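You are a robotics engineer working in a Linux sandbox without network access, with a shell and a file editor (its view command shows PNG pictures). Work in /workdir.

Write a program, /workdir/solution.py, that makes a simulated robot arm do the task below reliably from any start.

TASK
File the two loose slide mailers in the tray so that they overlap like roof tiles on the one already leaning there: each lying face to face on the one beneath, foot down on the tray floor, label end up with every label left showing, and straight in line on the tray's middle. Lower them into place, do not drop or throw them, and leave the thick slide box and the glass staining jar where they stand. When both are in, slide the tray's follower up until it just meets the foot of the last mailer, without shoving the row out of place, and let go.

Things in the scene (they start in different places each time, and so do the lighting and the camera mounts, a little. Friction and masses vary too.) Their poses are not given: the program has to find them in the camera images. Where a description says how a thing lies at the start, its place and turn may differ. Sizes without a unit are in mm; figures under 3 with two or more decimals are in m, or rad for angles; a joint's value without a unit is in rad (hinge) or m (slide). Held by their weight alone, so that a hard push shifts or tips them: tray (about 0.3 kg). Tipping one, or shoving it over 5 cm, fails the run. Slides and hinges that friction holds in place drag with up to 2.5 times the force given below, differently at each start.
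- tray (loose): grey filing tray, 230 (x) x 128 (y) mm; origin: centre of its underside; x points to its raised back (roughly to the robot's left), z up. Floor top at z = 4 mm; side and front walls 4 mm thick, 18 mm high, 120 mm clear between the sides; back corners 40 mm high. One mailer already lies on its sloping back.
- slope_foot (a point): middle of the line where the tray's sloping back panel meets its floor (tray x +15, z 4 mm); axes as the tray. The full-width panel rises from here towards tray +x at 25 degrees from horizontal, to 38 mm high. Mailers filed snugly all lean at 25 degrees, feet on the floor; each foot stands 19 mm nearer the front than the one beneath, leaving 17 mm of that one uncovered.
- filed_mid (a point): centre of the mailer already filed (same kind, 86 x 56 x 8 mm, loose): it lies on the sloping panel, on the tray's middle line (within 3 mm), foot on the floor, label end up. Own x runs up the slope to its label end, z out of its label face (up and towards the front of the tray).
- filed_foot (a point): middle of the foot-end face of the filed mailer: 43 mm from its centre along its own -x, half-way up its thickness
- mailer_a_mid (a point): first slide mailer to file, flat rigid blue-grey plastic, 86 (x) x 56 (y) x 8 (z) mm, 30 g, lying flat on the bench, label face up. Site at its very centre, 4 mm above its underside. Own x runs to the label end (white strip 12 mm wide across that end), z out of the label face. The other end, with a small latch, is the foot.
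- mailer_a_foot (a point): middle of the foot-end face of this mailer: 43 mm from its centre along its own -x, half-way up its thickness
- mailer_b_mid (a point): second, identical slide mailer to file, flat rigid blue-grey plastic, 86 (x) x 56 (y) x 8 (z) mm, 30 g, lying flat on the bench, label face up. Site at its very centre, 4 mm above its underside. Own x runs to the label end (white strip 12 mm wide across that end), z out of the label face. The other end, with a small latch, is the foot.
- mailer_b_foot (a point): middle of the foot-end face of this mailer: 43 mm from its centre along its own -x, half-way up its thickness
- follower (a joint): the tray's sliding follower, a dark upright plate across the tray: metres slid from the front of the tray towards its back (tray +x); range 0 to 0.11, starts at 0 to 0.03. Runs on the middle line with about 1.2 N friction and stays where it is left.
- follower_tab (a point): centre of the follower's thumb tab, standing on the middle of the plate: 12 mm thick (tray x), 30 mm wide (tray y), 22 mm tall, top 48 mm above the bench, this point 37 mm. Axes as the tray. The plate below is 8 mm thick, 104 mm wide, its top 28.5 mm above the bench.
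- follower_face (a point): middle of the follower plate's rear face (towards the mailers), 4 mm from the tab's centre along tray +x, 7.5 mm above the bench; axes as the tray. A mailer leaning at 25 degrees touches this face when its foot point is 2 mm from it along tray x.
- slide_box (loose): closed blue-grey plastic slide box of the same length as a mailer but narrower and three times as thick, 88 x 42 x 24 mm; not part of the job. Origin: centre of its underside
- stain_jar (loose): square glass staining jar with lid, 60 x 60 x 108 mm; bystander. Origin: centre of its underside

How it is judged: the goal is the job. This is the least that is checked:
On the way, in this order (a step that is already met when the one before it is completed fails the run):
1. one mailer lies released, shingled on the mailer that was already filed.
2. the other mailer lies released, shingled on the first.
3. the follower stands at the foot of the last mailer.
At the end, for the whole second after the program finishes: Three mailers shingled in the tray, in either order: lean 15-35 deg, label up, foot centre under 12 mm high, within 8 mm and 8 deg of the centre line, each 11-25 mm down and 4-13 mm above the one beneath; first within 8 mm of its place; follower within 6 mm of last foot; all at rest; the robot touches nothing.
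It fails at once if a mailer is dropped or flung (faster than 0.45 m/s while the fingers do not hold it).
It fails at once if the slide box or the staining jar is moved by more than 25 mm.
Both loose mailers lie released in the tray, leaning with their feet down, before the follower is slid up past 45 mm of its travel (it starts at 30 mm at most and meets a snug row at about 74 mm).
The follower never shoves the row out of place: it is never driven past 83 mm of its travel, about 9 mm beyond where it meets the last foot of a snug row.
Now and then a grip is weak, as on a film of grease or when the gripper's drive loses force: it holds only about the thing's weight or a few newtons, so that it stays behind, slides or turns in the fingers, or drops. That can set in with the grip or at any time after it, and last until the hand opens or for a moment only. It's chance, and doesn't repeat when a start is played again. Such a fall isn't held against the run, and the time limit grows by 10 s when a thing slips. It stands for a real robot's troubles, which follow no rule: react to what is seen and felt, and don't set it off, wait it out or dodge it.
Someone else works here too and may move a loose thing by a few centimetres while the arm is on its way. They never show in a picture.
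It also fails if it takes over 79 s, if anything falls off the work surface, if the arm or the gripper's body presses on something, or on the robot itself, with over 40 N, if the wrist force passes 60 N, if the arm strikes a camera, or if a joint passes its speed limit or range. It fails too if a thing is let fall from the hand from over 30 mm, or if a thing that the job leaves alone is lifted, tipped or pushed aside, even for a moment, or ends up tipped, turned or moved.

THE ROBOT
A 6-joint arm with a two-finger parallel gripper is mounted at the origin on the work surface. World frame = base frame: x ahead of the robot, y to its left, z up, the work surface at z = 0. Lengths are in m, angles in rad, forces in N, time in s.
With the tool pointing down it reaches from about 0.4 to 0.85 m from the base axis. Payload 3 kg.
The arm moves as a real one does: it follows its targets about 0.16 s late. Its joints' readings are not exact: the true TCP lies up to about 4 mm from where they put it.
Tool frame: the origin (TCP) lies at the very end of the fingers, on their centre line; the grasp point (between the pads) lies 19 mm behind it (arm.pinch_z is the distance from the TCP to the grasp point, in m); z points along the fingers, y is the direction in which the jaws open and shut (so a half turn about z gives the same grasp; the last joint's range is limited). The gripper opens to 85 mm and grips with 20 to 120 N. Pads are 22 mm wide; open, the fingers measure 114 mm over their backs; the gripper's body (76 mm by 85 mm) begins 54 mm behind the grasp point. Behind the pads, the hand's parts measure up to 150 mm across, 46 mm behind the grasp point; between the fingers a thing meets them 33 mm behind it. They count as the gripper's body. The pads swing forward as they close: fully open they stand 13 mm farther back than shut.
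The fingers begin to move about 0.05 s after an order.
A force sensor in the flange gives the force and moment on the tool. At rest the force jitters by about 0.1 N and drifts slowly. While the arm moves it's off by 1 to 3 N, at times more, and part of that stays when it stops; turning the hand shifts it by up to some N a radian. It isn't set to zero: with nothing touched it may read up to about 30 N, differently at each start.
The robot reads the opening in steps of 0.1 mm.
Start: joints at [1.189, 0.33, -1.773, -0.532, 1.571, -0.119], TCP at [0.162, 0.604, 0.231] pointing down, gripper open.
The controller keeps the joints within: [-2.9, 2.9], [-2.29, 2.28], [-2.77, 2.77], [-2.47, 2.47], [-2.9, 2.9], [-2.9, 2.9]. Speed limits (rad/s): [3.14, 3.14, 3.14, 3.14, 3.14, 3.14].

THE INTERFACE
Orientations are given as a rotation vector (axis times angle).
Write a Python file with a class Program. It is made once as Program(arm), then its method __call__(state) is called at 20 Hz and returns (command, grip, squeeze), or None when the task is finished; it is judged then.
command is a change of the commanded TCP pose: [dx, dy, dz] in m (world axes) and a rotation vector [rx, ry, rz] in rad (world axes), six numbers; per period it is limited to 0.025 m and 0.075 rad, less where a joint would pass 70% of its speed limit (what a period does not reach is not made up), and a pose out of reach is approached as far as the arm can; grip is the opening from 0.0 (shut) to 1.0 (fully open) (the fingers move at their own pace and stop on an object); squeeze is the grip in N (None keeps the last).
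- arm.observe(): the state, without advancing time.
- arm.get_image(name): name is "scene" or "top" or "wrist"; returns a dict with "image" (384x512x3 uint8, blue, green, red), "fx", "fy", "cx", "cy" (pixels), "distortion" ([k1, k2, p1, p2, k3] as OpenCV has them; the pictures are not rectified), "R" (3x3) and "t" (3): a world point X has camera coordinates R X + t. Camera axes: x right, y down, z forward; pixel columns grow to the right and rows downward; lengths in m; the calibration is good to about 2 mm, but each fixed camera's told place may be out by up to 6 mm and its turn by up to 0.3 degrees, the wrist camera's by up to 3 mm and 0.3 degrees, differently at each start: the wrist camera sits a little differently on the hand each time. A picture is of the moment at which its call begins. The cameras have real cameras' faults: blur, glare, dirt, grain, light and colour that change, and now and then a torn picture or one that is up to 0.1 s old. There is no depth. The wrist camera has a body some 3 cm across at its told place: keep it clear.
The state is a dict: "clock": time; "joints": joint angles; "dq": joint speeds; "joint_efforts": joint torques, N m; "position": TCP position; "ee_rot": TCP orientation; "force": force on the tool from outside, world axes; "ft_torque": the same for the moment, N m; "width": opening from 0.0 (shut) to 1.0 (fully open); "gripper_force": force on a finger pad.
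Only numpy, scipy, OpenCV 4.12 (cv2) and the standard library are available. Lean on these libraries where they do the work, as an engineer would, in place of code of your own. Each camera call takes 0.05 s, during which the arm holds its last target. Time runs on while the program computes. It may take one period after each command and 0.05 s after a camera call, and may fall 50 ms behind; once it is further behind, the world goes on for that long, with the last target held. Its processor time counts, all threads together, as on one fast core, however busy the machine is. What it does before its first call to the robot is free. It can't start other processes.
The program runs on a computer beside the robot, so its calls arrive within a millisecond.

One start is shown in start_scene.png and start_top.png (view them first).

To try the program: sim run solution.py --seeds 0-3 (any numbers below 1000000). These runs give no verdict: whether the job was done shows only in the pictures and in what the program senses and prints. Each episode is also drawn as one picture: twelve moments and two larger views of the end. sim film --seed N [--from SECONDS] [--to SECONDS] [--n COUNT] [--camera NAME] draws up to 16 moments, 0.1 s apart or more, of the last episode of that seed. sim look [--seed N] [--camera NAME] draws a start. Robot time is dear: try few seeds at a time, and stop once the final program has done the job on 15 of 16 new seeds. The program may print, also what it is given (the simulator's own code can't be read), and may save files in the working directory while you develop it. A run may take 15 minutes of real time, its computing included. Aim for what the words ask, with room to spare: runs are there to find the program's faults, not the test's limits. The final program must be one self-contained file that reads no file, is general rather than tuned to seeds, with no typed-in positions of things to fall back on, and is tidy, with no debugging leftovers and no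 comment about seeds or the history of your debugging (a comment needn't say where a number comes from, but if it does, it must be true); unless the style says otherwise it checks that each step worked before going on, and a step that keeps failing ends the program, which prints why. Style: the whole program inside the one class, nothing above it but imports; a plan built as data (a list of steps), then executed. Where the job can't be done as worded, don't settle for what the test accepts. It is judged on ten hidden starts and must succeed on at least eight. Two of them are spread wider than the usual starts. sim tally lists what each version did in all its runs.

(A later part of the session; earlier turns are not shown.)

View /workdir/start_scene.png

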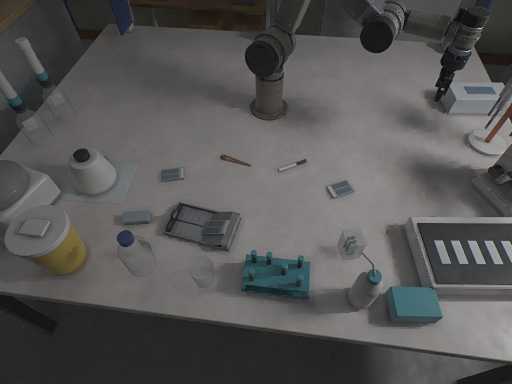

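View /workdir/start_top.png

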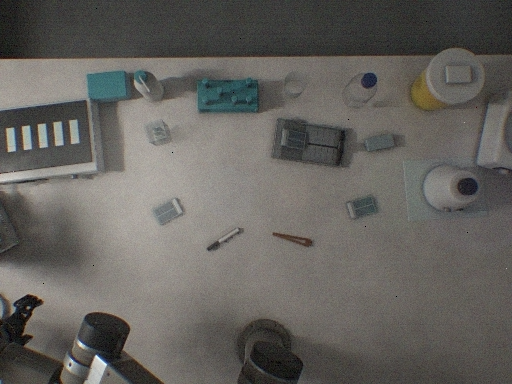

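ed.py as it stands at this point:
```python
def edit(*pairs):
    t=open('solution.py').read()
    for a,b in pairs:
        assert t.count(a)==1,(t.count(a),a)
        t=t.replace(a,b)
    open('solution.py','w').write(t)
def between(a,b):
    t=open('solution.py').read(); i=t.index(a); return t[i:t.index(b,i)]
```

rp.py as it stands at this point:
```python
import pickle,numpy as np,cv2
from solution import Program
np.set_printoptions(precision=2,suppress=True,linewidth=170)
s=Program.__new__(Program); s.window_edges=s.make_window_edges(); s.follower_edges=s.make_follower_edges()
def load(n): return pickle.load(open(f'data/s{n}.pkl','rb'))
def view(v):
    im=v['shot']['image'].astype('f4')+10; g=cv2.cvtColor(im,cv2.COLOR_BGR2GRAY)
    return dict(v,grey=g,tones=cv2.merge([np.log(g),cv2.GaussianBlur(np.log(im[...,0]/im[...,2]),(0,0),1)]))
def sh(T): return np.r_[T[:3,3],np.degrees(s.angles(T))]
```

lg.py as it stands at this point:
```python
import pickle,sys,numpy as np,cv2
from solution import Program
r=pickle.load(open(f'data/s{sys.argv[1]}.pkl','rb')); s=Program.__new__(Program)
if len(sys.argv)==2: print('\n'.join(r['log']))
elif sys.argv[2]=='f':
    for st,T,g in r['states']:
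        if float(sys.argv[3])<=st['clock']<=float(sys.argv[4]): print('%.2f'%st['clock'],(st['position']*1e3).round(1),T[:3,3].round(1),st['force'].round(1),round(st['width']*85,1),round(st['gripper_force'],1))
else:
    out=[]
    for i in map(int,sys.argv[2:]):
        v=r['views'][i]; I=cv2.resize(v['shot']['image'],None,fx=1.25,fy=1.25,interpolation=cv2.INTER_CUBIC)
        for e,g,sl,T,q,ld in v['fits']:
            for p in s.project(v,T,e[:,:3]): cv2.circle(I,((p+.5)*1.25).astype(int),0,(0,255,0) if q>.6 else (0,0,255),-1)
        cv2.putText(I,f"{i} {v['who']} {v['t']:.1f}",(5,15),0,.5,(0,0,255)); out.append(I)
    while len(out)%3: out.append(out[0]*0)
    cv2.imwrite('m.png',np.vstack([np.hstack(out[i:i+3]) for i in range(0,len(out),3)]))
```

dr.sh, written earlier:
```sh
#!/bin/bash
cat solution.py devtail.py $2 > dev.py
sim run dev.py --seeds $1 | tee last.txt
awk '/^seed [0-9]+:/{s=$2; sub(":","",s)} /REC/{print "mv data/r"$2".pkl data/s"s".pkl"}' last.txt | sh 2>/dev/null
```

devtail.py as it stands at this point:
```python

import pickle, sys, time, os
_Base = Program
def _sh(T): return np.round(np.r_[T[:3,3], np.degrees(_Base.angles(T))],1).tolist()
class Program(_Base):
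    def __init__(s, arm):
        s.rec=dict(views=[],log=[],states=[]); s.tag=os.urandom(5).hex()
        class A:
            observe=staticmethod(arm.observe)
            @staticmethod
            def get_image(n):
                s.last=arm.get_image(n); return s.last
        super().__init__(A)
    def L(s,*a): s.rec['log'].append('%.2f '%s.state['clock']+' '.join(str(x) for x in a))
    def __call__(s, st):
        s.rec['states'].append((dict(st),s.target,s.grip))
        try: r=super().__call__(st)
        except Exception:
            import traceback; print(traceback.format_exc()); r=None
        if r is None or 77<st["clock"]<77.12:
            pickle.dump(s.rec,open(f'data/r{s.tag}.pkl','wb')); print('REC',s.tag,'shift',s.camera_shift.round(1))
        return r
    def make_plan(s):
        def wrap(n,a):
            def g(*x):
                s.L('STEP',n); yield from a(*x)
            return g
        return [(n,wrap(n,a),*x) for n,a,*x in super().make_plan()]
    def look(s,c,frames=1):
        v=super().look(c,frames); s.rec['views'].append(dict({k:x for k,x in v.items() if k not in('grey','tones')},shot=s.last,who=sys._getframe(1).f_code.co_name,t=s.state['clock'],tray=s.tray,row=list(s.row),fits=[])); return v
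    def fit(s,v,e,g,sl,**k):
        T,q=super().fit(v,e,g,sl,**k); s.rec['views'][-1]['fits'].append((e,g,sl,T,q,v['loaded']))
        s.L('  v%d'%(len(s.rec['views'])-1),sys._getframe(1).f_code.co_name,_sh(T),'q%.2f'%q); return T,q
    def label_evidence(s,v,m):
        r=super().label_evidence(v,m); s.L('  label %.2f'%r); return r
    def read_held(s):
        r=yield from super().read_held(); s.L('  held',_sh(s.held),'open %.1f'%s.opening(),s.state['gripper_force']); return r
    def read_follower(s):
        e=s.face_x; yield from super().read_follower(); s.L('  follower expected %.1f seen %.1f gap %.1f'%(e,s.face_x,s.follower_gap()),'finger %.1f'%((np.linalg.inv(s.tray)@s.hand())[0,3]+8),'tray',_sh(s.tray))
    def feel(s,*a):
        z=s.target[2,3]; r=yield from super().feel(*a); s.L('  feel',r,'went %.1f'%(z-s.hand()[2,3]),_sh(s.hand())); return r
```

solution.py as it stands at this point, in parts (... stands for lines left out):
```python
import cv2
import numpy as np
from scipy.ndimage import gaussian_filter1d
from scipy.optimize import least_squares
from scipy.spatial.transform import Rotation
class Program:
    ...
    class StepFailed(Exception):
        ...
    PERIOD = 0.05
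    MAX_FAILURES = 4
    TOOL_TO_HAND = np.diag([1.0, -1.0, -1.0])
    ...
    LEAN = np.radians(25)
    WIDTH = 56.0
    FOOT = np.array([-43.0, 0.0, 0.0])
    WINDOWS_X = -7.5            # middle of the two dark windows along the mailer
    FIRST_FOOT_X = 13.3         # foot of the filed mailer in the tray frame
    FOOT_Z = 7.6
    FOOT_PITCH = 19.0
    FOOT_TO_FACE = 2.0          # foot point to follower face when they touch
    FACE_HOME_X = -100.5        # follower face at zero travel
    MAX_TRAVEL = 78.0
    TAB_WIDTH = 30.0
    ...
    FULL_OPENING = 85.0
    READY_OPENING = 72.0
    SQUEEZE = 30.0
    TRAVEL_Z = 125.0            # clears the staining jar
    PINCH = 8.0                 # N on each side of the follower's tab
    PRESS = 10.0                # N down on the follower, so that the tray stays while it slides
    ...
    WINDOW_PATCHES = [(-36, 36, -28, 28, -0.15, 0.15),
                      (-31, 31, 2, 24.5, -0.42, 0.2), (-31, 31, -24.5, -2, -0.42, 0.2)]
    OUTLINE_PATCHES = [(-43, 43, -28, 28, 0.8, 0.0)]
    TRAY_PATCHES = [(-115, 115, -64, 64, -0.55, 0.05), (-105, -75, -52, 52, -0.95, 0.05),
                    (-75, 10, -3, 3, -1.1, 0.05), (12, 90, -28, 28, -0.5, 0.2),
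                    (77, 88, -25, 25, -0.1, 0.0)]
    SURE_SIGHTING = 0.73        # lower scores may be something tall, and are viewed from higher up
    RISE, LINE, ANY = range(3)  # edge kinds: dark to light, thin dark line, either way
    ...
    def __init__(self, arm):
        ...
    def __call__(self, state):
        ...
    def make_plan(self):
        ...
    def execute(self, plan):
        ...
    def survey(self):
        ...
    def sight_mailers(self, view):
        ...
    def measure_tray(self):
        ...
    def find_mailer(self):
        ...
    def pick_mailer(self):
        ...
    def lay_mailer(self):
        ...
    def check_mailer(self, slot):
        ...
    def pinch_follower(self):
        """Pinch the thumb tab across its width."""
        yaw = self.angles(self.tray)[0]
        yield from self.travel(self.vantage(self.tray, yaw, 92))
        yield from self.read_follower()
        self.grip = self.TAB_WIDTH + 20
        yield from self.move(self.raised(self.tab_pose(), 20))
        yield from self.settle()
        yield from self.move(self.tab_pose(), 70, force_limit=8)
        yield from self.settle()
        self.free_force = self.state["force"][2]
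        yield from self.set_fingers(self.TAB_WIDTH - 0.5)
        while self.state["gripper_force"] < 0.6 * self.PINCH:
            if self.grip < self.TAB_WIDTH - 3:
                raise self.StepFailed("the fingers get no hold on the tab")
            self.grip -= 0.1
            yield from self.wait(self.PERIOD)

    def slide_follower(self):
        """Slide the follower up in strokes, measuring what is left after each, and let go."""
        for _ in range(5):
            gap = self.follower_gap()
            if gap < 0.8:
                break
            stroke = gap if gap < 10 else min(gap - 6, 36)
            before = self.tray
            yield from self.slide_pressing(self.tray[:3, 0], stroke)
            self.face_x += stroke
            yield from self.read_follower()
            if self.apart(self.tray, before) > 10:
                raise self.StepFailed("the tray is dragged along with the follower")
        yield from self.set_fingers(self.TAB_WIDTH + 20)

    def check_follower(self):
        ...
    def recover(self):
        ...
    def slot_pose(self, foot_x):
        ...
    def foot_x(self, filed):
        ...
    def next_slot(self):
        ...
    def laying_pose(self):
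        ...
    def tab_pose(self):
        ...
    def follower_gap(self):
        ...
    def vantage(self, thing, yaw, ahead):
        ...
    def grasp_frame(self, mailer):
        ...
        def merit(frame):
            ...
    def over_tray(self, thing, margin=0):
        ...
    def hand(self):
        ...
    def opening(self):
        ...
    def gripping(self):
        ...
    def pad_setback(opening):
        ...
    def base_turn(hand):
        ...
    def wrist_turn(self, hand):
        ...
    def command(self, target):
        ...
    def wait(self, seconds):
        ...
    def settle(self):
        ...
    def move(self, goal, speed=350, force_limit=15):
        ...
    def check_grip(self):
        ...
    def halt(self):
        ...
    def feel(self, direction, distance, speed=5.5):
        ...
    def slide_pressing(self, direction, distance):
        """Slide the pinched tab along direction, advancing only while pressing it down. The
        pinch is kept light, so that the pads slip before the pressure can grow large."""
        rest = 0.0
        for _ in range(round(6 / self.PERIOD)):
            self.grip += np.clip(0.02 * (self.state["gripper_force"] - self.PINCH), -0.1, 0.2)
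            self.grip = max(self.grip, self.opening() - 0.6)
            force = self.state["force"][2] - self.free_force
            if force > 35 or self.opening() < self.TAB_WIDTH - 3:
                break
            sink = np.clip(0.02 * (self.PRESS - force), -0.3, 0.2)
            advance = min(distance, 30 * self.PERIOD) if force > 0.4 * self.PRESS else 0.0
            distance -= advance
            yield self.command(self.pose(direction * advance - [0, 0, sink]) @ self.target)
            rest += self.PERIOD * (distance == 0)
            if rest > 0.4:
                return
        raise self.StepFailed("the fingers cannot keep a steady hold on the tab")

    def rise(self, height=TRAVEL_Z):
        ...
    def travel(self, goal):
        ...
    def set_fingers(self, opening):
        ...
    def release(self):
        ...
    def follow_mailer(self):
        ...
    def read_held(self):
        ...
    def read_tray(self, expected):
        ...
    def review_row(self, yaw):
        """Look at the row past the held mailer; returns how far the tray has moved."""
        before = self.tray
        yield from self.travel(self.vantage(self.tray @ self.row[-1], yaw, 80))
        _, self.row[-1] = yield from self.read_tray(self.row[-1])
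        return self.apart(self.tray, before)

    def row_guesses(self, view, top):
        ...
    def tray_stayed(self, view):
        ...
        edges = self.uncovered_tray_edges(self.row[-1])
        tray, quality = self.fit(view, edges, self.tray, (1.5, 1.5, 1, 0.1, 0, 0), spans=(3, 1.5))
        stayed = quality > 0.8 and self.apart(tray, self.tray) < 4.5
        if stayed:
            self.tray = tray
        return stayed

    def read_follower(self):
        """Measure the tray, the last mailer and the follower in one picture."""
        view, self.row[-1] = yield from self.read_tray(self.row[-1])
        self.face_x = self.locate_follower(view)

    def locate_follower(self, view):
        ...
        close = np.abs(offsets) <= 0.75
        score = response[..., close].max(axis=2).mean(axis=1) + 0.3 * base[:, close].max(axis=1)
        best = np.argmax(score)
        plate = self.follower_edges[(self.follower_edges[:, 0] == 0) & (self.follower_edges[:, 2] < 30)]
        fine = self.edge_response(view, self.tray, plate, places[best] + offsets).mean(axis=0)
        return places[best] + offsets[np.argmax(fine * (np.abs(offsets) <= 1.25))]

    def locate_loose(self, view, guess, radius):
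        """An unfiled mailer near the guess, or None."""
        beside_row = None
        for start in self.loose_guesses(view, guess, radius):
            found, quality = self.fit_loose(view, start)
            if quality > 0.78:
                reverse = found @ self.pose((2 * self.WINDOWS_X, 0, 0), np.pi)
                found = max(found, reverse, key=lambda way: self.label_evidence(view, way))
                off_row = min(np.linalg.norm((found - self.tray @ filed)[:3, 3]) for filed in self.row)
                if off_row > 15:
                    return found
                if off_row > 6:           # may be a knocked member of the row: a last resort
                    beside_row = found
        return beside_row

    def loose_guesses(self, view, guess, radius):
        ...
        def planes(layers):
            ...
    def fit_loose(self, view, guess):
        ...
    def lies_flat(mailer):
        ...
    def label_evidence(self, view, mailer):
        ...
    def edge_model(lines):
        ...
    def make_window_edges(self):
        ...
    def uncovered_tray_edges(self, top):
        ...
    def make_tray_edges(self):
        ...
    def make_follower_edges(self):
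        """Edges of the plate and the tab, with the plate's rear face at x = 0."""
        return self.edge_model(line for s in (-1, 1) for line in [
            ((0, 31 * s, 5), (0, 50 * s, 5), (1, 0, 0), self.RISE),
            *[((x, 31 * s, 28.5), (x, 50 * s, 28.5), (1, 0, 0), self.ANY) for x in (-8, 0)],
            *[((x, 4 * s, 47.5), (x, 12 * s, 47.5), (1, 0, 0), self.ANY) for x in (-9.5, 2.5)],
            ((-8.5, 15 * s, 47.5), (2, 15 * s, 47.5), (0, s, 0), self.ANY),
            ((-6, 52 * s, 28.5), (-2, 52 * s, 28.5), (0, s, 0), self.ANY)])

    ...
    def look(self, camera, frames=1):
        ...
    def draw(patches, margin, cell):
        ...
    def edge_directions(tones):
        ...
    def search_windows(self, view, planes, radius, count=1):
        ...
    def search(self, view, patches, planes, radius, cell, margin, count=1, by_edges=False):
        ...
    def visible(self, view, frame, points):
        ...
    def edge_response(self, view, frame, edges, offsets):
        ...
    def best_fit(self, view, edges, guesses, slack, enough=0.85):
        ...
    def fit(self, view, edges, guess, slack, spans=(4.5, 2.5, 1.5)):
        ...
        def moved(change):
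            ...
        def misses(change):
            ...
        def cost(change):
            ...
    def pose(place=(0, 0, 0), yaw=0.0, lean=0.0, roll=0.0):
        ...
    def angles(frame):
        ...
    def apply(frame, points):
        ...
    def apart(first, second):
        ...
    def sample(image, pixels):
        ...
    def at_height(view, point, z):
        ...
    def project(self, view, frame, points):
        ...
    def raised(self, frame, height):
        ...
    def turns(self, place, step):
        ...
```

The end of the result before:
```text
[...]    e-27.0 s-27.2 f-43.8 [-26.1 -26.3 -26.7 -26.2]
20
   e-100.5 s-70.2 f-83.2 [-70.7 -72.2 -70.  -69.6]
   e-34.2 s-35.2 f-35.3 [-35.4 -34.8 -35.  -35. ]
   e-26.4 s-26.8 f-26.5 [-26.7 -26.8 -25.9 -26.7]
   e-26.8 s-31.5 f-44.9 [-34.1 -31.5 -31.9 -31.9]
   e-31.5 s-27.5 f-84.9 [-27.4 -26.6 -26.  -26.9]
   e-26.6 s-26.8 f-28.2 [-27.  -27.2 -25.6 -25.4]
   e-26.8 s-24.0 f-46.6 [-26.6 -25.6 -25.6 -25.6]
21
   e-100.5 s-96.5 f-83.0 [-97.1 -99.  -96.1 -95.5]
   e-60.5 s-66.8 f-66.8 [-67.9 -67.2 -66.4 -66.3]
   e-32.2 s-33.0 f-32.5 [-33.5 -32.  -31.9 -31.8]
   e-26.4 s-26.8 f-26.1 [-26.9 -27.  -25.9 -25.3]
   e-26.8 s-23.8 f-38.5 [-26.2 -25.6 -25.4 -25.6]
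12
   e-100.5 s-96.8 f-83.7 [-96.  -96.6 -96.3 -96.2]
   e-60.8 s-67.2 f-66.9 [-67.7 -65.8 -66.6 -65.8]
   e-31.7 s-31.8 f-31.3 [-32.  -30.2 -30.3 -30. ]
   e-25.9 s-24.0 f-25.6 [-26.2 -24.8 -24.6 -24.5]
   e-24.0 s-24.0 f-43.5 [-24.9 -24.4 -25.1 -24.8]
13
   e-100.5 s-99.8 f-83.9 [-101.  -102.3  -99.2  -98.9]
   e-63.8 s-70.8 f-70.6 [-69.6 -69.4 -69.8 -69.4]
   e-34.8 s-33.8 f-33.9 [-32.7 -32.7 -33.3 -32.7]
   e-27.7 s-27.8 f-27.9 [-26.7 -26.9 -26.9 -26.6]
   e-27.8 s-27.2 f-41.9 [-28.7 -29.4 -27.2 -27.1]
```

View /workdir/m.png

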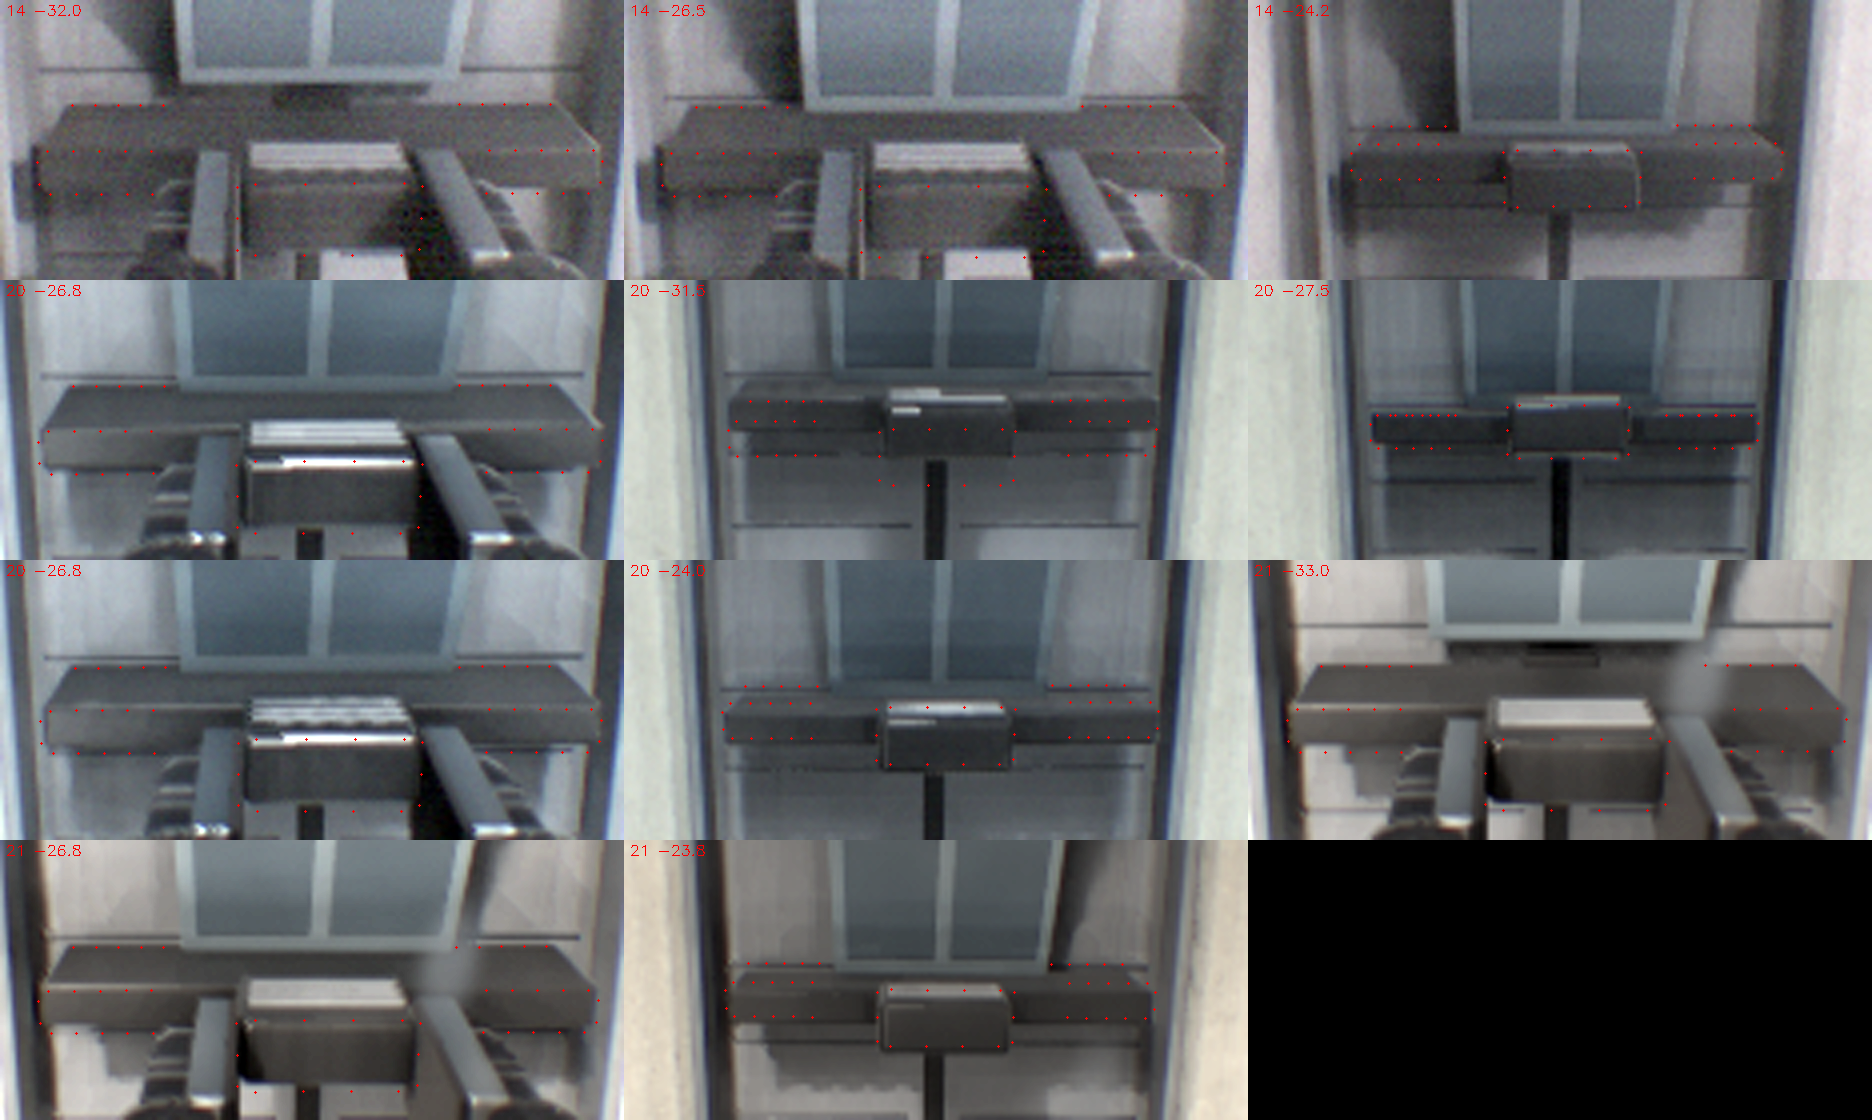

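```bash
cd /workdir; python3 - <<'E'
from ed import *
edit((between('    def read_follower(','    def locate_loose'),'''    def read_follower(self, tracked=True):
        """Measure the tray, the last mailer and the follower in one picture."""
        view, self.row[-1] = yield from self.read_tray(self.row[-1])
        self.face_x = self.locate_follower(view, tracked)

    def locate_follower(self, view, tracked):
        """Tray x of the follower's face. If it is tracked, its last known place is favoured."""
        model = self.follower_edges
        unruled = dict(view, grey=cv2.morphologyEx(view["grey"], cv2.MORPH_CLOSE, np.ones((3, 3))))
        places = np.arange(self.FACE_HOME_X - 2, self.foot_x(self.row[-1]) + 1)
        edges = np.tile(model, (len(places), 1, 1))
        edges[..., 0] += places[:, None]
        offsets = np.arange(-4, 4.01, 0.25)
        response = self.edge_response(unruled, self.tray, edges.reshape(-1, 10), offsets)
        response = np.tanh(response[:, np.abs(offsets) < 1].max(axis=1) / 0.1).reshape(len(places), -1)
        score = response.mean(axis=1) + 0.3 * response[:, model[:, 9] == self.RISE].mean(axis=1)
        if tracked:
            score += 0.15 * (np.abs(places - self.face_x) < 3)
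        rough = places[np.argmax(score)]
        straight = model[(model[:, 6] == 1) & (model[:, 0] <= 0)]     # not the tab's ribbed side
        response = self.edge_response(view, self.tray, straight, rough + offsets)
        return rough + np.median(offsets[np.argmax(response * (np.abs(offsets) <= 2), axis=1)])

'''),
("for x in (-8, 0)]","for x in (-7.5, 0)]"),("for x in (-9.5, 2.5)]","for x in (-9.2, 2.5)]"),
('''        yield from self.read_follower()
        self.grip = self.TAB''','''        yield from self.read_follower(tracked=False)
        self.grip = self.TAB'''),
('''            before = self.tray
            yield from self.slide_pressing(self.tray[:3, 0], stroke)
            self.face_x += stroke
''','''            before, start = self.tray, self.hand()
            yield from self.slide_pressing(self.tray[:3, 0], stroke)
            self.face_x += (self.hand() - start)[:3, 3] @ self.tray[:3, 0]
'''),
)
E
python3 - <<'E'
from rp import *
for n in (2,4,5,6,10,11,14,15,16,18,19,20,21,12,13):
    r=load(n); L=r['log']; o=[]; prev=None; step=''
    for k,l in enumerate(L):
        if 'STEP' in l: step=l
        if 'expected' in l:
            i=int(L[k-1].split()[1][1:]); w=l.split(); v=view(r['views'][i]); s.tray=max([f for f in v['fits'] if f[2][0]==3],key=lambda f:f[4])[3]; s.row=v['row']
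            if 'slide' in step: s.face_x=float(w[9])
            u=s.locate_follower(v,False); s.face_x=s.locate_follower(v,'pinch' not in step); o.append('%s>%.1f%s'%(w[5],s.face_x,'' if abs(u-s.face_x)<1 else '(%.1f)'%u))
    print(n,*o,'stop %.1f'%(s.foot_x(s.row[-1])-2))
E
sed -n '/def read_follower/,$p' solution.py; awk 'length>105' solution.py; python3 -m pyflakes solution.py
```

```text
2 -99.0>-98.8 -69.2>-69.0 -33.5>-33.0 -24.0>-24.2 -25.2>-24.8 stop -25.0
4 -95.0>-94.4 -61.8>-61.4 -30.8>-30.1 -24.0>-24.2 -24.0>-24.2 stop -25.0
5 -98.5>-98.8 -66.5>-65.8 -30.8>-29.9 -24.0>-24.5 -24.5>-24.5 stop -24.8
6 -90.2>-90.2 -62.8>-62.8 -32.5>-32.4 -27.2>-26.8 -27.2>-26.8 stop -27.1
10 -74.8>-74.8 -39.8>-39.5 -33.5>-33.1 -27.8>-27.4 -27.8>-27.5 stop -27.5
11 -96.8>-96.2 -64.2>-65.0 -31.2>-30.8 -27.2>-27.0 -27.2>-26.9 stop -26.7
14 -78.2>-78.2 -43.8>-43.5 -32.0>-31.8 -26.5>-25.8 -24.2>-24.9 stop -25.9
15 -90.0>-90.0 -60.5>-60.0 -31.8>-32.0 -27.5>-27.1 -27.0>-26.5 stop -26.9
16 -74.2>-74.2 -38.5>-38.8 -33.5>-33.8 -28.2>-27.8 -27.5>-27.5 stop -27.5
18 -82.5>-82.8 -48.0>-47.5 -31.5>-31.0 -24.0>-25.0 -24.2>-25.4 stop -25.5
19 -83.2>-83.8 -49.5>-49.2 -31.8>-32.1 -27.0>-26.8 -27.2>-27.0 stop -26.3
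20 -70.2>-70.0 -35.2>-35.2 -26.8>-26.8 -31.5>-26.1(-32.0) -27.5>-27.2 -26.8>-26.5 -24.0>-26.0 stop -26.2
21 -96.5>-96.4 -66.8>-67.2 -33.0>-32.8 -26.8>-26.5 -23.8>-25.6 stop -26.2
12 -96.8>-96.8 -67.2>-66.9 -31.8>-30.6 -24.0>-24.6 -24.0>-24.1 stop -25.6
13 -99.8>-100.4 -70.8>-70.2 -33.8>-33.5 -27.8>-27.5 -27.2>-27.5 stop -27.4
    def read_follower(self, tracked=True):
        """Measure the tray, the last mailer and the follower in one picture."""
        view, self.row[-1] = yield from self.read_tray(self.row[-1])
        self.face_x = self.locate_follower(view, tracked)

    def locate_follower(self, view, tracked):
        """Tray x of the follower's face. If it is tracked, its last known place is favoured."""
        model = self.follower_edges
        unruled = dict(view, grey=cv2.morphologyEx(view["grey"], cv2.MORPH_CLOSE, np.ones((3, 3))))
        places = np.arange(self.FACE_HOME_X - 2, self.foot_x(self.row[-1]) + 1)
        edges = np.tile(model, (len(places), 1, 1))
        edges[..., 0] += places[:, None]
        offsets = np.arange(-4, 4.01, 0.25)
        response = self.edge_response(unruled, self.tray, edges.reshape(-1, 10), offsets)
        response = np.tanh(response[:, np.abs(offsets) < 1].max(axis=1) / 0.1).reshape(len(places), -1)
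        score = response.mean(axis=1) + 0.3 * response[:, model[:, 9] == self.RISE].mean(axis=1)
        if tracked:
            score += 0.15 * (np.abs(places - self.face_x) < 3)
        rough = places[np.argmax(score)]
        straight = model[(model[:, 6] == 1) & (model[:, 0] <= 0)]     # not the tab's ribbed side
        response = self.edge_response(view, self.tray, straight, rough + offsets)
        return rough + np.median(offsets[np.argmax(response * (np.abs(offsets) <= 2), axis=1)])

    def locate_loose(self, view, guess, radius):
        """An unfiled mailer near the guess, or None."""
        beside_row = None
        for start in self.loose_guesses(view, guess, radius):
            found, quality = self.fit_loose(view, start)
            if quality > 0.78:
                reverse = found @ self.pose((2 * self.WINDOWS_X, 0, 0), np.pi)
                found = max(found, reverse, key=lambda way: self.label_evidence(view, way))
                off_row = min(np.linalg.norm((found - self.tray @ filed)[:3, 3]) for filed in self.row)
                if off_row > 15:
                    return found
                if off_row > 6:           # may be a knocked member of the row: a last resort
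                    beside_row = found
        return beside_row

    def loose_guesses(self, view, guess, radius):
        """Rough mailer poses near the guess. By the tray a mailer may lie tilted, and glare
        may hide its windows, so its light outline on the dark tray is searched for too."""
        def planes(layers):
            yaw = self.angles(self.tray)[0]
            return [self.pose((*guess[:2, 3], z), yaw, *np.radians([lean, roll])) @ turn
                    for z, lean, roll in layers for turn in self.turns((0, 0, 0), 6)]

        by_tray = self.over_tray(guess, 70)
        tilted = [(25, 0, 0), (42, 0, 0), (30, 23, 0), (32, -25, 0), (20, 0, -18), (20, 0, 18)]
        hits = self.search_windows(view, planes([(8, 0, 0)] + (tilted if by_tray else [])), radius, 3)
        for _, hit in hits:
            yield hit @ self.pose((-self.WINDOWS_X, 0, -4))
        if by_tray:
            for _, hit in self.search(view, self.OUTLINE_PATCHES, planes(tilted), radius,
                                      cell=2.5, margin=7, count=2):
                yield from (hit @ self.pose((0, 0, -4), turn) for turn in (0, np.pi))

    def fit_loose(self, view, guess):
        """Fit a loose mailer, holding it level if it lies flat. A tilted one looks much like
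        its mirror image, so when in doubt several tilts are tried."""
        slack = (6, 6, 10, 6, 12, 12)
        found, quality = self.fit(view, self.window_edges, guess, slack)
        if quality > 0.45 and (quality < 0.9 or self.over_tray(found, 45) or not self.lies_flat(found)):
            tilts = np.radians([(0, 0), (-20, 0), (20, 0), (-40, 0), (40, 0), (0, -25), (0, 25)])
            starts = [found @ self.pose((slide, 0, 0), 0, *tilt)
                      for slide in (0, -4, 4) for tilt in tilts]
            starts.append(self.pose(self.at_height(view, found[:3, 3], 4), self.angles(found)[0]))
            if self.apart(found, self.tray @ self.row[-1]) < 20:
                starts.append(self.tray @ self.row[-1])
            found, quality = self.best_fit(view, self.window_edges, starts, slack, enough=1)
        if quality > 0.5 and self.lies_flat(found):
            level = self.pose(found[:3, 3], self.angles(found)[0])
            return self.fit(view, self.window_edges, level, (5, 5, 5, 5, 0, 0))
        return found, quality

    @staticmethod
    def lies_flat(mailer):
        return mailer[2, 3] < 12 and mailer[2, 2] > np.cos(np.radians(7))

    def label_evidence(self, view, mailer):
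        """How much the +x end looks like a white strip with the blue-grey rim at both sides."""
        points = np.array([[(x, y, 4) for x in np.linspace(32.5, 40, 6)]
                           for y in (-26.8, 26.8, -22, 22)])
        grey, blue = self.sample(view["tones"], self.project(view, mailer, points)).mean(axis=1).T
        whiteness = grey - 2 * blue
        return np.min(whiteness[2:] - whiteness[:2]) + grey[2:].mean()

    # ------------------------------------------------------------------ edge models

    @staticmethod
    def edge_model(lines):
        """Sample lines (start, end, across, kind) into rows of point, along, across, kind."""
        rows = []
        for start, end, across, kind in lines:
            along = np.subtract(end, start)
            length = np.linalg.norm(along)
            rows += [[*point, *along / length, *across, kind]
                     for point in np.linspace(start, end, max(2, int(length / 3.5)))]
        return np.array(rows)

    def make_window_edges(self):
        back, front = self.WINDOWS_X - 31, self.WINDOWS_X + 31
        return self.edge_model(line for s in (-1, 1) for line in [
            ((back + 3, 24.5 * s, 4), (front - 3, 24.5 * s, 4), (0, s, 0), self.RISE),
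            ((back + 3, 2 * s, 4), (front - 3, 2 * s, 4), (0, -s, 0), self.RISE),
            ((back, 4.5 * s, 4), (back, 22.5 * s, 4), (-1, 0, 0), self.RISE),
            ((front, 4.5 * s, 4), (front, 22.5 * s, 4), (1, 0, 0), self.RISE)])

    def uncovered_tray_edges(self, top):
        """The tray's edge points that neither the row nor the follower hides."""
        x, y, z = self.tray_edges[:, :3].T
        under_row = (x > self.foot_x(top) - 10) & (np.abs(y) < 32)
        under_follower = (x > self.face_x - 24) & (x < self.face_x + 3)
        return self.tray_edges[(z > 5) | ~(under_row | under_follower)]

    def make_tray_edges(self):
        """Ruled lines, the slot, the rims, the slope and the back lip."""
        return self.edge_model(line for s in (-1, 1) for line in [
            *[((x, 10 * s, 4), (x, 52 * s, 4), (1, 0, 0), self.LINE) for x in (-25, -45, -65)],
            ((-64, 2.9 * s, 4), (0, 2.9 * s, 4), (0, s, 0), self.RISE),
            ((-70, 60 * s, 18), (30, 60 * s, 18), (0, s, 0), self.RISE),
            ((15, 35 * s, 4), (15, 57 * s, 4), (1, 0, 0), self.ANY),
            ((89, 35 * s, 38), (89, 57 * s, 38), (1, 0, 0), self.ANY),
            ((109.2, 25 * s, 38.7), (109.2, 55 * s, 38.7), (1, 0, 0), self.LINE),
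            ((92, 59.8 * s, 38.7), (107, 59.8 * s, 38.7), (0, s, 0), self.LINE),
            ((50, 63.5 * s, 22), (85, 63.5 * s, 38.2), (0, s, 0), self.ANY)])

    def make_follower_edges(self):
        """Edges of the plate and the tab, with the plate's rear face at x = 0."""
        return self.edge_model(line for s in (-1, 1) for line in [
            ((0, 31 * s, 5), (0, 50 * s, 5), (1, 0, 0), self.RISE),
            *[((x, 31 * s, 28.5), (x, 50 * s, 28.5), (1, 0, 0), self.ANY) for x in (-7.5, 0)],
            *[((x, 4 * s, 47.5), (x, 12 * s, 47.5), (1, 0, 0), self.ANY) for x in (-9.2, 2.5)],
            ((-8.5, 15 * s, 47.5), (2, 15 * s, 47.5), (0, s, 0), self.ANY),
            ((-6, 52 * s, 28.5), (-2, 52 * s, 28.5), (0, s, 0), self.ANY)])

    # ------------------------------------------------------------------ vision

    def look(self, camera, frames=1):
        """An undistorted picture with its projection matrix and the hand's state."""
        self.state = self.arm.observe()
        shots = [self.arm.get_image(camera) for _ in range(frames)]
        shot, hand = shots[0], self.hand()
        lens = np.array([[shot["fx"], 0, shot["cx"]], [0, shot["fy"], shot["cy"]], [0, 0, 1]])
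        image = np.sort([each["image"] for each in shots], axis=0)[frames // 2]
        image = cv2.undistort(image, lens, np.asarray(shot["distortion"])).astype(np.float32) + 10
        turn = np.asarray(shot["R"])
        eye = -1000 * turn.T @ shot["t"]
        if camera == "wrist":
            eye += hand[:3, :3] @ self.camera_shift
        grey = cv2.cvtColor(image, cv2.COLOR_BGR2GRAY)
        blue = cv2.GaussianBlur(np.log(image[..., 0] / image[..., 2]), (0, 0), 1)
        return dict(grey=grey, tones=cv2.merge([np.log(grey), blue]), eye=eye,
                    projection=lens @ np.c_[turn, -turn @ eye],
                    hand=hand, opening=self.opening(), loaded=self.held is not None)

    @staticmethod
    def draw(patches, margin, cell):
        """The patches as a two-channel picture at `cell` mm a pixel."""
        half = np.round((np.array(patches[0])[[1, 3]] + margin) / cell).astype(int)
        x, y = (np.arange(-h, h + 1) * cell for h in half)
        image = np.zeros((len(y), len(x), 2))
        for x0, x1, y0, y1, *tone in patches:
            cover = np.outer(np.clip(np.minimum(y - y0, y1 - y) / cell + 0.5, 0, 1),
                             np.clip(np.minimum(x - x0, x1 - x) / cell + 0.5, 0, 1))
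            image += cover[..., None] * (tone - image)
        return cv2.GaussianBlur(image.astype(np.float32), (0, 0), 0.7)

    @staticmethod
    def edge_directions(tones):
        """Brightness gradients, scaled so that faint and strong edges count alike."""
        grey = cv2.GaussianBlur(tones[..., 0], (0, 0), 0.6)
        dx, dy = cv2.Sobel(grey, -1, 1, 0), cv2.Sobel(grey, -1, 0, 1)
        size = np.sqrt(dx * dx + dy * dy + 0.15 ** 2)
        return cv2.merge([dx / size, dy / size])

    def search_windows(self, view, planes, radius, count=1):
        """Search for the outline of a mailer's two windows."""
        return self.search(view, self.WINDOW_PATCHES, planes, radius, 1.5, -1, count, by_edges=True)

    def search(self, view, patches, planes, radius, cell, margin, count=1, by_edges=False):
        """Match the patches in the picture flattened onto each plane: best (score, pose) first."""
        template = self.draw(patches, margin, cell)
        if by_edges:
            template = self.edge_directions(template) ** 3
            template /= 2 * np.abs(template).sum(axis=(0, 1))
        reach = int(radius / cell)
        size = np.array(template.shape[1::-1]) // 2 + reach
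        grid = np.array([[cell, 0, -size[0] * cell], [0, cell, -size[1] * cell], [0, 0, 0], [0, 0, 1]])
        hits = []
        for plane in planes:
            flat = cv2.warpPerspective(view["tones"], view["projection"] @ plane @ grid,
                                       tuple(2 * size + 1), borderMode=cv2.BORDER_REPLICATE,
                                       flags=cv2.INTER_LINEAR | cv2.WARP_INVERSE_MAP)
            if by_edges:
                scores = cv2.matchTemplate(self.edge_directions(flat), template, cv2.TM_CCORR)
            else:
                scores = cv2.matchTemplate(flat, template, cv2.TM_CCOEFF_NORMED)
            for _ in range(count):
                _, score, _, at = cv2.minMaxLoc(scores)
                cv2.circle(scores, at, int(30 / cell), -1, -1)
                point = self.apply(plane, np.r_[(np.array(at) - reach) * cell, 0])
                hit = plane.copy()
                hit[:3, 3] = self.at_height(view, point, plane[2, 3])
                hits.append((score, hit))
        best = []
        for score, hit in sorted(hits, key=lambda entry: -entry[0]):
            if len(best) < count and all(self.apart(hit, b) > 35 for _, b in best):
                best.append((score, hit))
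        return best

    def visible(self, view, frame, points):
        """Which points are in the wrist picture and not behind the hand or what it holds."""
        pixels = self.project(view, frame, points)
        inside = np.all((pixels > 4) & (pixels < np.array(view["grey"].shape[::-1]) - 5), axis=1)
        to_hand = np.linalg.inv(view["hand"])
        eye = self.apply(to_hand, view["eye"])
        rays = self.apply(to_hand @ frame, points) - eye
        x, y, _ = (eye - rays * eye[2] / rays[:, 2:]).T
        if view["loaded"]:
            return inside & ((x > 46) | ((x > 14) & (np.abs(y) > 33)))
        return inside & ((x > 14) | ((x > -44) & (np.abs(y) < view["opening"] / 2)))

    def edge_response(self, view, frame, edges, offsets):
        """Edge strength for every model point (rows) shifted across its edge (columns)."""
        points = (edges[:, None, None, :3] + edges[:, None, None, 6:9] * offsets[:, None, None]
                  + edges[:, None, None, 3:6] * np.linspace(-1.5, 1.5, 4)[:, None])
        pixels = self.project(view, frame, points).reshape(len(edges), -1, 2)
        profile = self.sample(view["grey"], pixels).reshape(points.shape[:3]).mean(axis=2)
        step = offsets[1] - offsets[0]
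        level = gaussian_filter1d(profile, 2 / step, mode="nearest")
        slope, bend = (gaussian_filter1d(profile, 0.6 / step, order=k, mode="nearest", truncate=6)
                       / (level * step ** k) for k in (1, 2))
        return np.choose(edges[:, 9:].astype(int), [slope, bend, np.abs(slope)])

    def best_fit(self, view, edges, guesses, slack, enough=0.85):
        """Fit from each guess in turn, stopping early at a quality that is enough."""
        fits = []
        for guess in guesses:
            fits.append(self.fit(view, edges, guess, slack))
            if fits[-1][1] > enough:
                break
        return max(fits, key=lambda fitted: fitted[1])

    def fit(self, view, edges, guess, slack, spans=(4.5, 2.5, 1.5)):
        """Refine a pose on the picture's edges. slack is how far the guess may be out (x, y, z
        in mm; yaw, lean, roll in degrees). Returns the pose and a quality from 0 to 1: the
        share of edge points that agree, lengthwise and crosswise edges counting equally."""
        slack = np.r_[slack[:3], np.radians(slack[3:])]

        def moved(change):
            return guess @ self.pose((change * slack)[:3], *(change * slack)[3:])

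        def misses(change):
            return np.sum((self.project(view, moved(change), points) - targets) * normals, axis=1)

        def cost(change):
            scaled = misses(change) / (0.3 * span)
            return np.r_[np.sign(scaled) * np.sqrt(np.log1p(scaled ** 2)), change]

        change = np.zeros(6)
        for span in spans:
            frame = moved(change)
            seen = edges[self.visible(view, frame, edges[:, :3])]
            if len(seen) < 25:
                return guess, 0.0
            offsets = np.arange(-span - 2, span + 2.01, 0.125)
            response = self.edge_response(view, frame, seen, offsets) * (np.abs(offsets) <= span)
            shifts = offsets[response.argmax(axis=1)]
            found = (response.max(axis=1) > 0.012) & (np.abs(shifts) < span)
            if found.sum() < 12:
                return guess, 0.0
            points, along, across = np.split(seen[found, :9], 3, axis=1)
            targets = self.project(view, frame, points + across * shifts[found, None])
            tangents = self.project(view, frame, points + along) - self.project(view, frame, points)
            normals = tangents[:, ::-1] * [1, -1] / np.linalg.norm(tangents, axis=1, keepdims=True)
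            change = least_squares(cost, change, method="lm", xtol=1e-3, ftol=1e-3, max_nfev=80).x
        agreement = np.zeros(len(seen))
        agreement[found] = 1 / (1 + (misses(change) / 0.75) ** 4)
        crosswise = seen[:, 6] != 0
        if crosswise.all() or not crosswise.any():
            return guess, 0.0
        return moved(change), np.sqrt(agreement[crosswise].mean() * agreement[~crosswise].mean())

    # ------------------------------------------------------------------ geometry

    @staticmethod
    def pose(place=(0, 0, 0), yaw=0.0, lean=0.0, roll=0.0):
        """A frame turned by yaw, its x axis raised by lean, then rolled about that axis."""
        frame = np.eye(4)
        frame[:3, :3] = Rotation.from_euler("ZYX", [yaw, -lean, roll]).as_matrix()
        frame[:3, 3] = place
        return frame

    @staticmethod
    def angles(frame):
        """Yaw, lean and roll, as pose takes them."""
        return Rotation.from_matrix(frame[:3, :3]).as_euler("ZYX") * [1, -1, 1]

    @staticmethod
    def apply(frame, points):
        return points @ frame[:3, :3].T + frame[:3, 3]

    @staticmethod
    def apart(first, second):
        """Horizontal distance between two frames."""
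        return np.linalg.norm((first - second)[:2, 3])

    @staticmethod
    def sample(image, pixels):
        return cv2.remap(image, pixels.astype(np.float32), None, cv2.INTER_LINEAR,
                         borderMode=cv2.BORDER_REPLICATE)

    @staticmethod
    def at_height(view, point, z):
        """The point at height z on the camera's ray through the given point."""
        ray = point - view["eye"]
        return view["eye"] + ray * (z - view["eye"][2]) / ray[2]

    def project(self, view, frame, points):
        rays = self.apply(view["projection"] @ frame, points)
        return rays[..., :2] / rays[..., 2:]

    def raised(self, frame, height):
        return self.pose((0, 0, height)) @ frame

    def turns(self, place, step):
        """Level frames at one place through half a turn, `step` degrees apart."""
        return [self.pose(place, yaw) for yaw in np.radians(np.arange(0, 180, step))]
```

```bash
cd /workdir; sed -i 's/min(gap - 6, 36)/min(gap - 6, 41)/' solution.py; cat > xw.py <<'E'

_B2=Program
class Program(_B2):
    once=True
    def slide_follower(s):
        if s.once: s.once=False; s.PINCH=0.4; s.grip=30.3
        try: yield from super().slide_follower()
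        finally: s.PINCH=8.0
E
./dr.sh 3 xw.py; python3 lg.py 3 | grep follower | cut -c1-130
```

```text
seed 3: ran (41.68 s, 0.63 s of it while the program computed)
  peaks (forces smoothed over 0.04 s; joint_speed as a share of its limit): {'wrist_N': 20.79, 'joint_speed': 0.48}; upsets: ['mailer_a was moved 25 mm at 2.3 s']
  printed:
    Mailer 1 leaves 17.1 mm uncovered, -0.8 mm and -0.1 deg off the middle line, leaning 27 deg.
    Mailer 2 leaves 16.1 mm uncovered, -0.8 mm and -0.2 deg off the middle line, leaning 26 deg.
    Traceback (most recent call last):
      File "/workdir/dev.py", line 917, in __call__
        try: r=super().__call__(st)
               ~~~~~~~~~~~~~~~~^^^^
      File "/workdir/dev.py", line 80, in __call__
        return next(self.commands, None)
      File "/workdir/dev.py", line 106, in execute
        yield from action(*arguments)
      File "/workdir/dev.py", line 926, in g
        s.L('STEP',n); yield from a(*x)
                       ^^^^^^^^^^^^^^^^
      File "/workdir/dev.py", line 260, in pinch_follower
        yield from self.read_follower(tracked=False)
                   ~~~~~~~~~~~~~~~~~~^^^^^^^^^^^^^^^
    TypeError: Program.read_follower() got an unexpected keyword argument 'tracked'
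    
    REC 36d249c8cb shift [ 0.7 -1.  -2.1]
seed 3 drawn, picture: /workdir/pics/film_36_3.png
1 run
37.28 STEP pinch follower
```

```bash
cd /workdir; sed -i 's/def read_follower(s):/def read_follower(s,**k):/; s/super().read_follower()/super().read_follower(**k)/' devtail.py; ./dr.sh 3 xw.py; python3 lg.py 3 | grep follower | cut -c1-130
```

```text
seed 3: ran (57.69 s, 0.64 s of it while the program computed)
  peaks (forces smoothed over 0.04 s; joint_speed as a share of its limit): {'wrist_N': 40.59, 'joint_speed': 0.48}; upsets: ['mailer_a was moved 25 mm at 2.2 s']
  printed:
    Mailer 1 leaves 17.1 mm uncovered, -0.8 mm and -0.1 deg off the middle line, leaning 27 deg.
    Mailer 2 leaves 15.7 mm uncovered, -0.5 mm and -0.2 deg off the middle line, leaning 26 deg.
    46.8 s: 'slide follower' failed: the fingers cannot keep a steady hold on the tab
    Follower at 75.0 mm of travel, gap 0.1 mm.
    Done: both mailers are filed and the follower is closed.
    REC ba75a10cca shift [ 0.7 -1.  -2.1]
seed 3 drawn, picture: /workdir/pics/film_37_3.png
1 run
38.12 STEP pinch follower
41.27   follower expected -100.5 seen -95.0 gap 69.6 finger -82.9 tray [544.5, -105.6, -0.1, 93.7, -0.0, 0.0]
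43.27 STEP slide follower
47.92 STEP pinch follower
49.27   follower expected -95.0 seen -83.9 gap 58.6 finger -84.6 tray [545.0, -105.4, -0.4, 94.1, -0.0, 0.0]
51.27 STEP slide follower
53.17   follower expected -42.0 seen -44.2 gap 18.7 finger -45.7 tray [545.9, -103.7, -1.1, 94.3, -0.0, 0.0]
54.07   follower expected -31.6 seen -31.8 gap 6.2 finger -33.0 tray [546.0, -103.6, -1.0, 94.3, -0.0, 0.0]
54.77   follower expected -25.6 seen -25.4 gap -0.2 finger -27.0 tray [545.9, -103.5, -1.0, 94.2, -0.0, 0.0]
55.17 STEP check follower
56.27   follower expected -25.4 seen -25.5 gap 0.1 finger -45.7 tray [545.5, -103.7, -0.8, 94.2, -0.0, 0.0]
```

```bash
cd /workdir; sed -i 's/if force > 35 or/if force > 30 or/' solution.py; sim run solution.py --seeds 100-107 | tee f1.txt
```

```text
seed 100: ran (48.36 s, 0.71 s of it while the program computed)
  peaks (forces smoothed over 0.04 s; joint_speed as a share of its limit): {'wrist_N': 24.78, 'joint_speed': 0.56}
  printed:
    Mailer 1 leaves 17.2 mm uncovered, -0.5 mm and +0.4 deg off the middle line, leaning 24 deg.
    Mailer 2 leaves 17.7 mm uncovered, -0.5 mm and +0.2 deg off the middle line, leaning 25 deg.
    Follower at 73.5 mm of travel, gap -0.0 mm.
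    Done: both mailers are filed and the follower is closed.
seed 101: ran (47.84 s, 0.64 s of it while the program computed)
  peaks (forces smoothed over 0.04 s; joint_speed as a share of its limit): {'wrist_N': 19.62, 'joint_speed': 0.5}
  printed:
    Mailer 1 leaves 16.7 mm uncovered, -0.5 mm and -0.3 deg off the middle line, leaning 26 deg.
    Mailer 2 leaves 17.2 mm uncovered, -1.0 mm and +0.1 deg off the middle line, leaning 25 deg.
    Follower at 74.6 mm of travel, gap 0.1 mm.
    Done: both mailers are filed and the follower is closed.
seed 102: ran (48.03 s, 0.98 s of it while the program computed)
  peaks (forces smoothed over 0.04 s; joint_speed as a share of its limit): {'wrist_N': 20.95, 'joint_speed': 0.57}; upsets: ['mailer_a was moved 26 mm at 3.7 s']
  printed:
    Mailer 1 leaves 17.1 mm uncovered, -1.1 mm and +0.2 deg off the middle line, leaning 25 deg.
    Mailer 2 leaves 17.5 mm uncovered, -0.7 mm and -0.1 deg off the middle line, leaning 26 deg.
    Follower at 74.2 mm of travel, gap -0.2 mm.
    Done: both mailers are filed and the follower is closed.
seed 103: ran (43.32 s, 0.62 s of it while the program computed)
  peaks (forces smoothed over 0.04 s; joint_speed as a share of its limit): {'wrist_N': 17.49, 'joint_speed': 0.48}; upsets: ['mailer_a was moved 18 mm at 6.6 s']
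  printed:
    Mailer 1 leaves 16.7 mm uncovered, -0.6 mm and +0.3 deg off the middle line, leaning 26 deg.
    Mailer 2 leaves 16.5 mm uncovered, -0.5 mm and +0.2 deg off the middle line, leaning 26 deg.
    Follower at 75.2 mm of travel, gap 0.1 mm.
    Done: both mailers are filed and the follower is closed.
seed 104: ran (49.45 s, 0.65 s of it while the program computed)
  peaks (forces smoothed over 0.04 s; joint_speed as a share of its limit): {'wrist_N': 19.64, 'joint_speed': 0.58}
  printed:
    Mailer 1 leaves 17.5 mm uncovered, -0.7 mm and -0.1 deg off the middle line, leaning 27 deg.
    Mailer 2 leaves 16.5 mm uncovered, -0.6 mm and -0.1 deg off the middle line, leaning 25 deg.
    Follower at 74.8 mm of travel, gap -0.4 mm.
    Done: both mailers are filed and the follower is closed.
seed 105: ran (45.9 s, 0.65 s of it while the program computed)
  peaks (forces smoothed over 0.04 s; joint_speed as a share of its limit): {'wrist_N': 15.23, 'joint_speed': 0.59}; upsets: ['mailer_a was moved 29 mm at 2.5 s']
  printed:
    Mailer 1 leaves 17.0 mm uncovered, -0.9 mm and -0.2 deg off the middle line, leaning 27 deg.
    Mailer 2 leaves 17.3 mm uncovered, -1.0 mm and -0.2 deg off the middle line, leaning 26 deg.
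    Follower at 73.8 mm of travel, gap 0.1 mm.
    Done: both mailers are filed and the follower is closed.
seed 106: ran (46.89 s, 0.69 s of it while the program computed)
  peaks (forces smoothed over 0.04 s; joint_speed as a share of its limit): {'wrist_N': 18.51, 'joint_speed': 0.56}
  printed:
    Mailer 1 leaves 16.6 mm uncovered, -0.5 mm and -0.0 deg off the middle line, leaning 25 deg.
    Mailer 2 leaves 17.6 mm uncovered, -0.5 mm and +0.1 deg off the middle line, leaning 26 deg.
    Follower at 75.2 mm of travel, gap -0.7 mm.
    Done: both mailers are filed and the follower is closed.
seed 107: ran (45.38 s, 0.68 s of it while the program computed)
  peaks (forces smoothed over 0.04 s; joint_speed as a share of its limit): {'wrist_N': 15.06, 'joint_speed': 0.6}
  printed:
    Mailer 1 leaves 16.6 mm uncovered, -0.9 mm and +0.3 deg off the middle line, leaning 25 deg.
    Mailer 2 leaves 17.8 mm uncovered, -0.8 mm and -0.1 deg off the middle line, leaning 26 deg.
    Follower at 75.1 mm of travel, gap -1.2 mm.
    Done: both mailers are filed and the follower is closed.
seed 100 drawn, picture: /workdir/pics/film_45_100.png
seed 101 drawn, picture: /workdir/pics/film_45_101.png
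seed 102 drawn, picture: /workdir/pics/film_45_102.png
seed 103 drawn, picture: /workdir/pics/film_45_103.png
seed 104 drawn, picture: /workdir/pics/film_45_104.png
seed 105 drawn, picture: /workdir/pics/film_45_105.png
seed 106 drawn, picture: /workdir/pics/film_45_106.png
seed 107 drawn, picture: /workdir/pics/film_45_107.png
8 run
```

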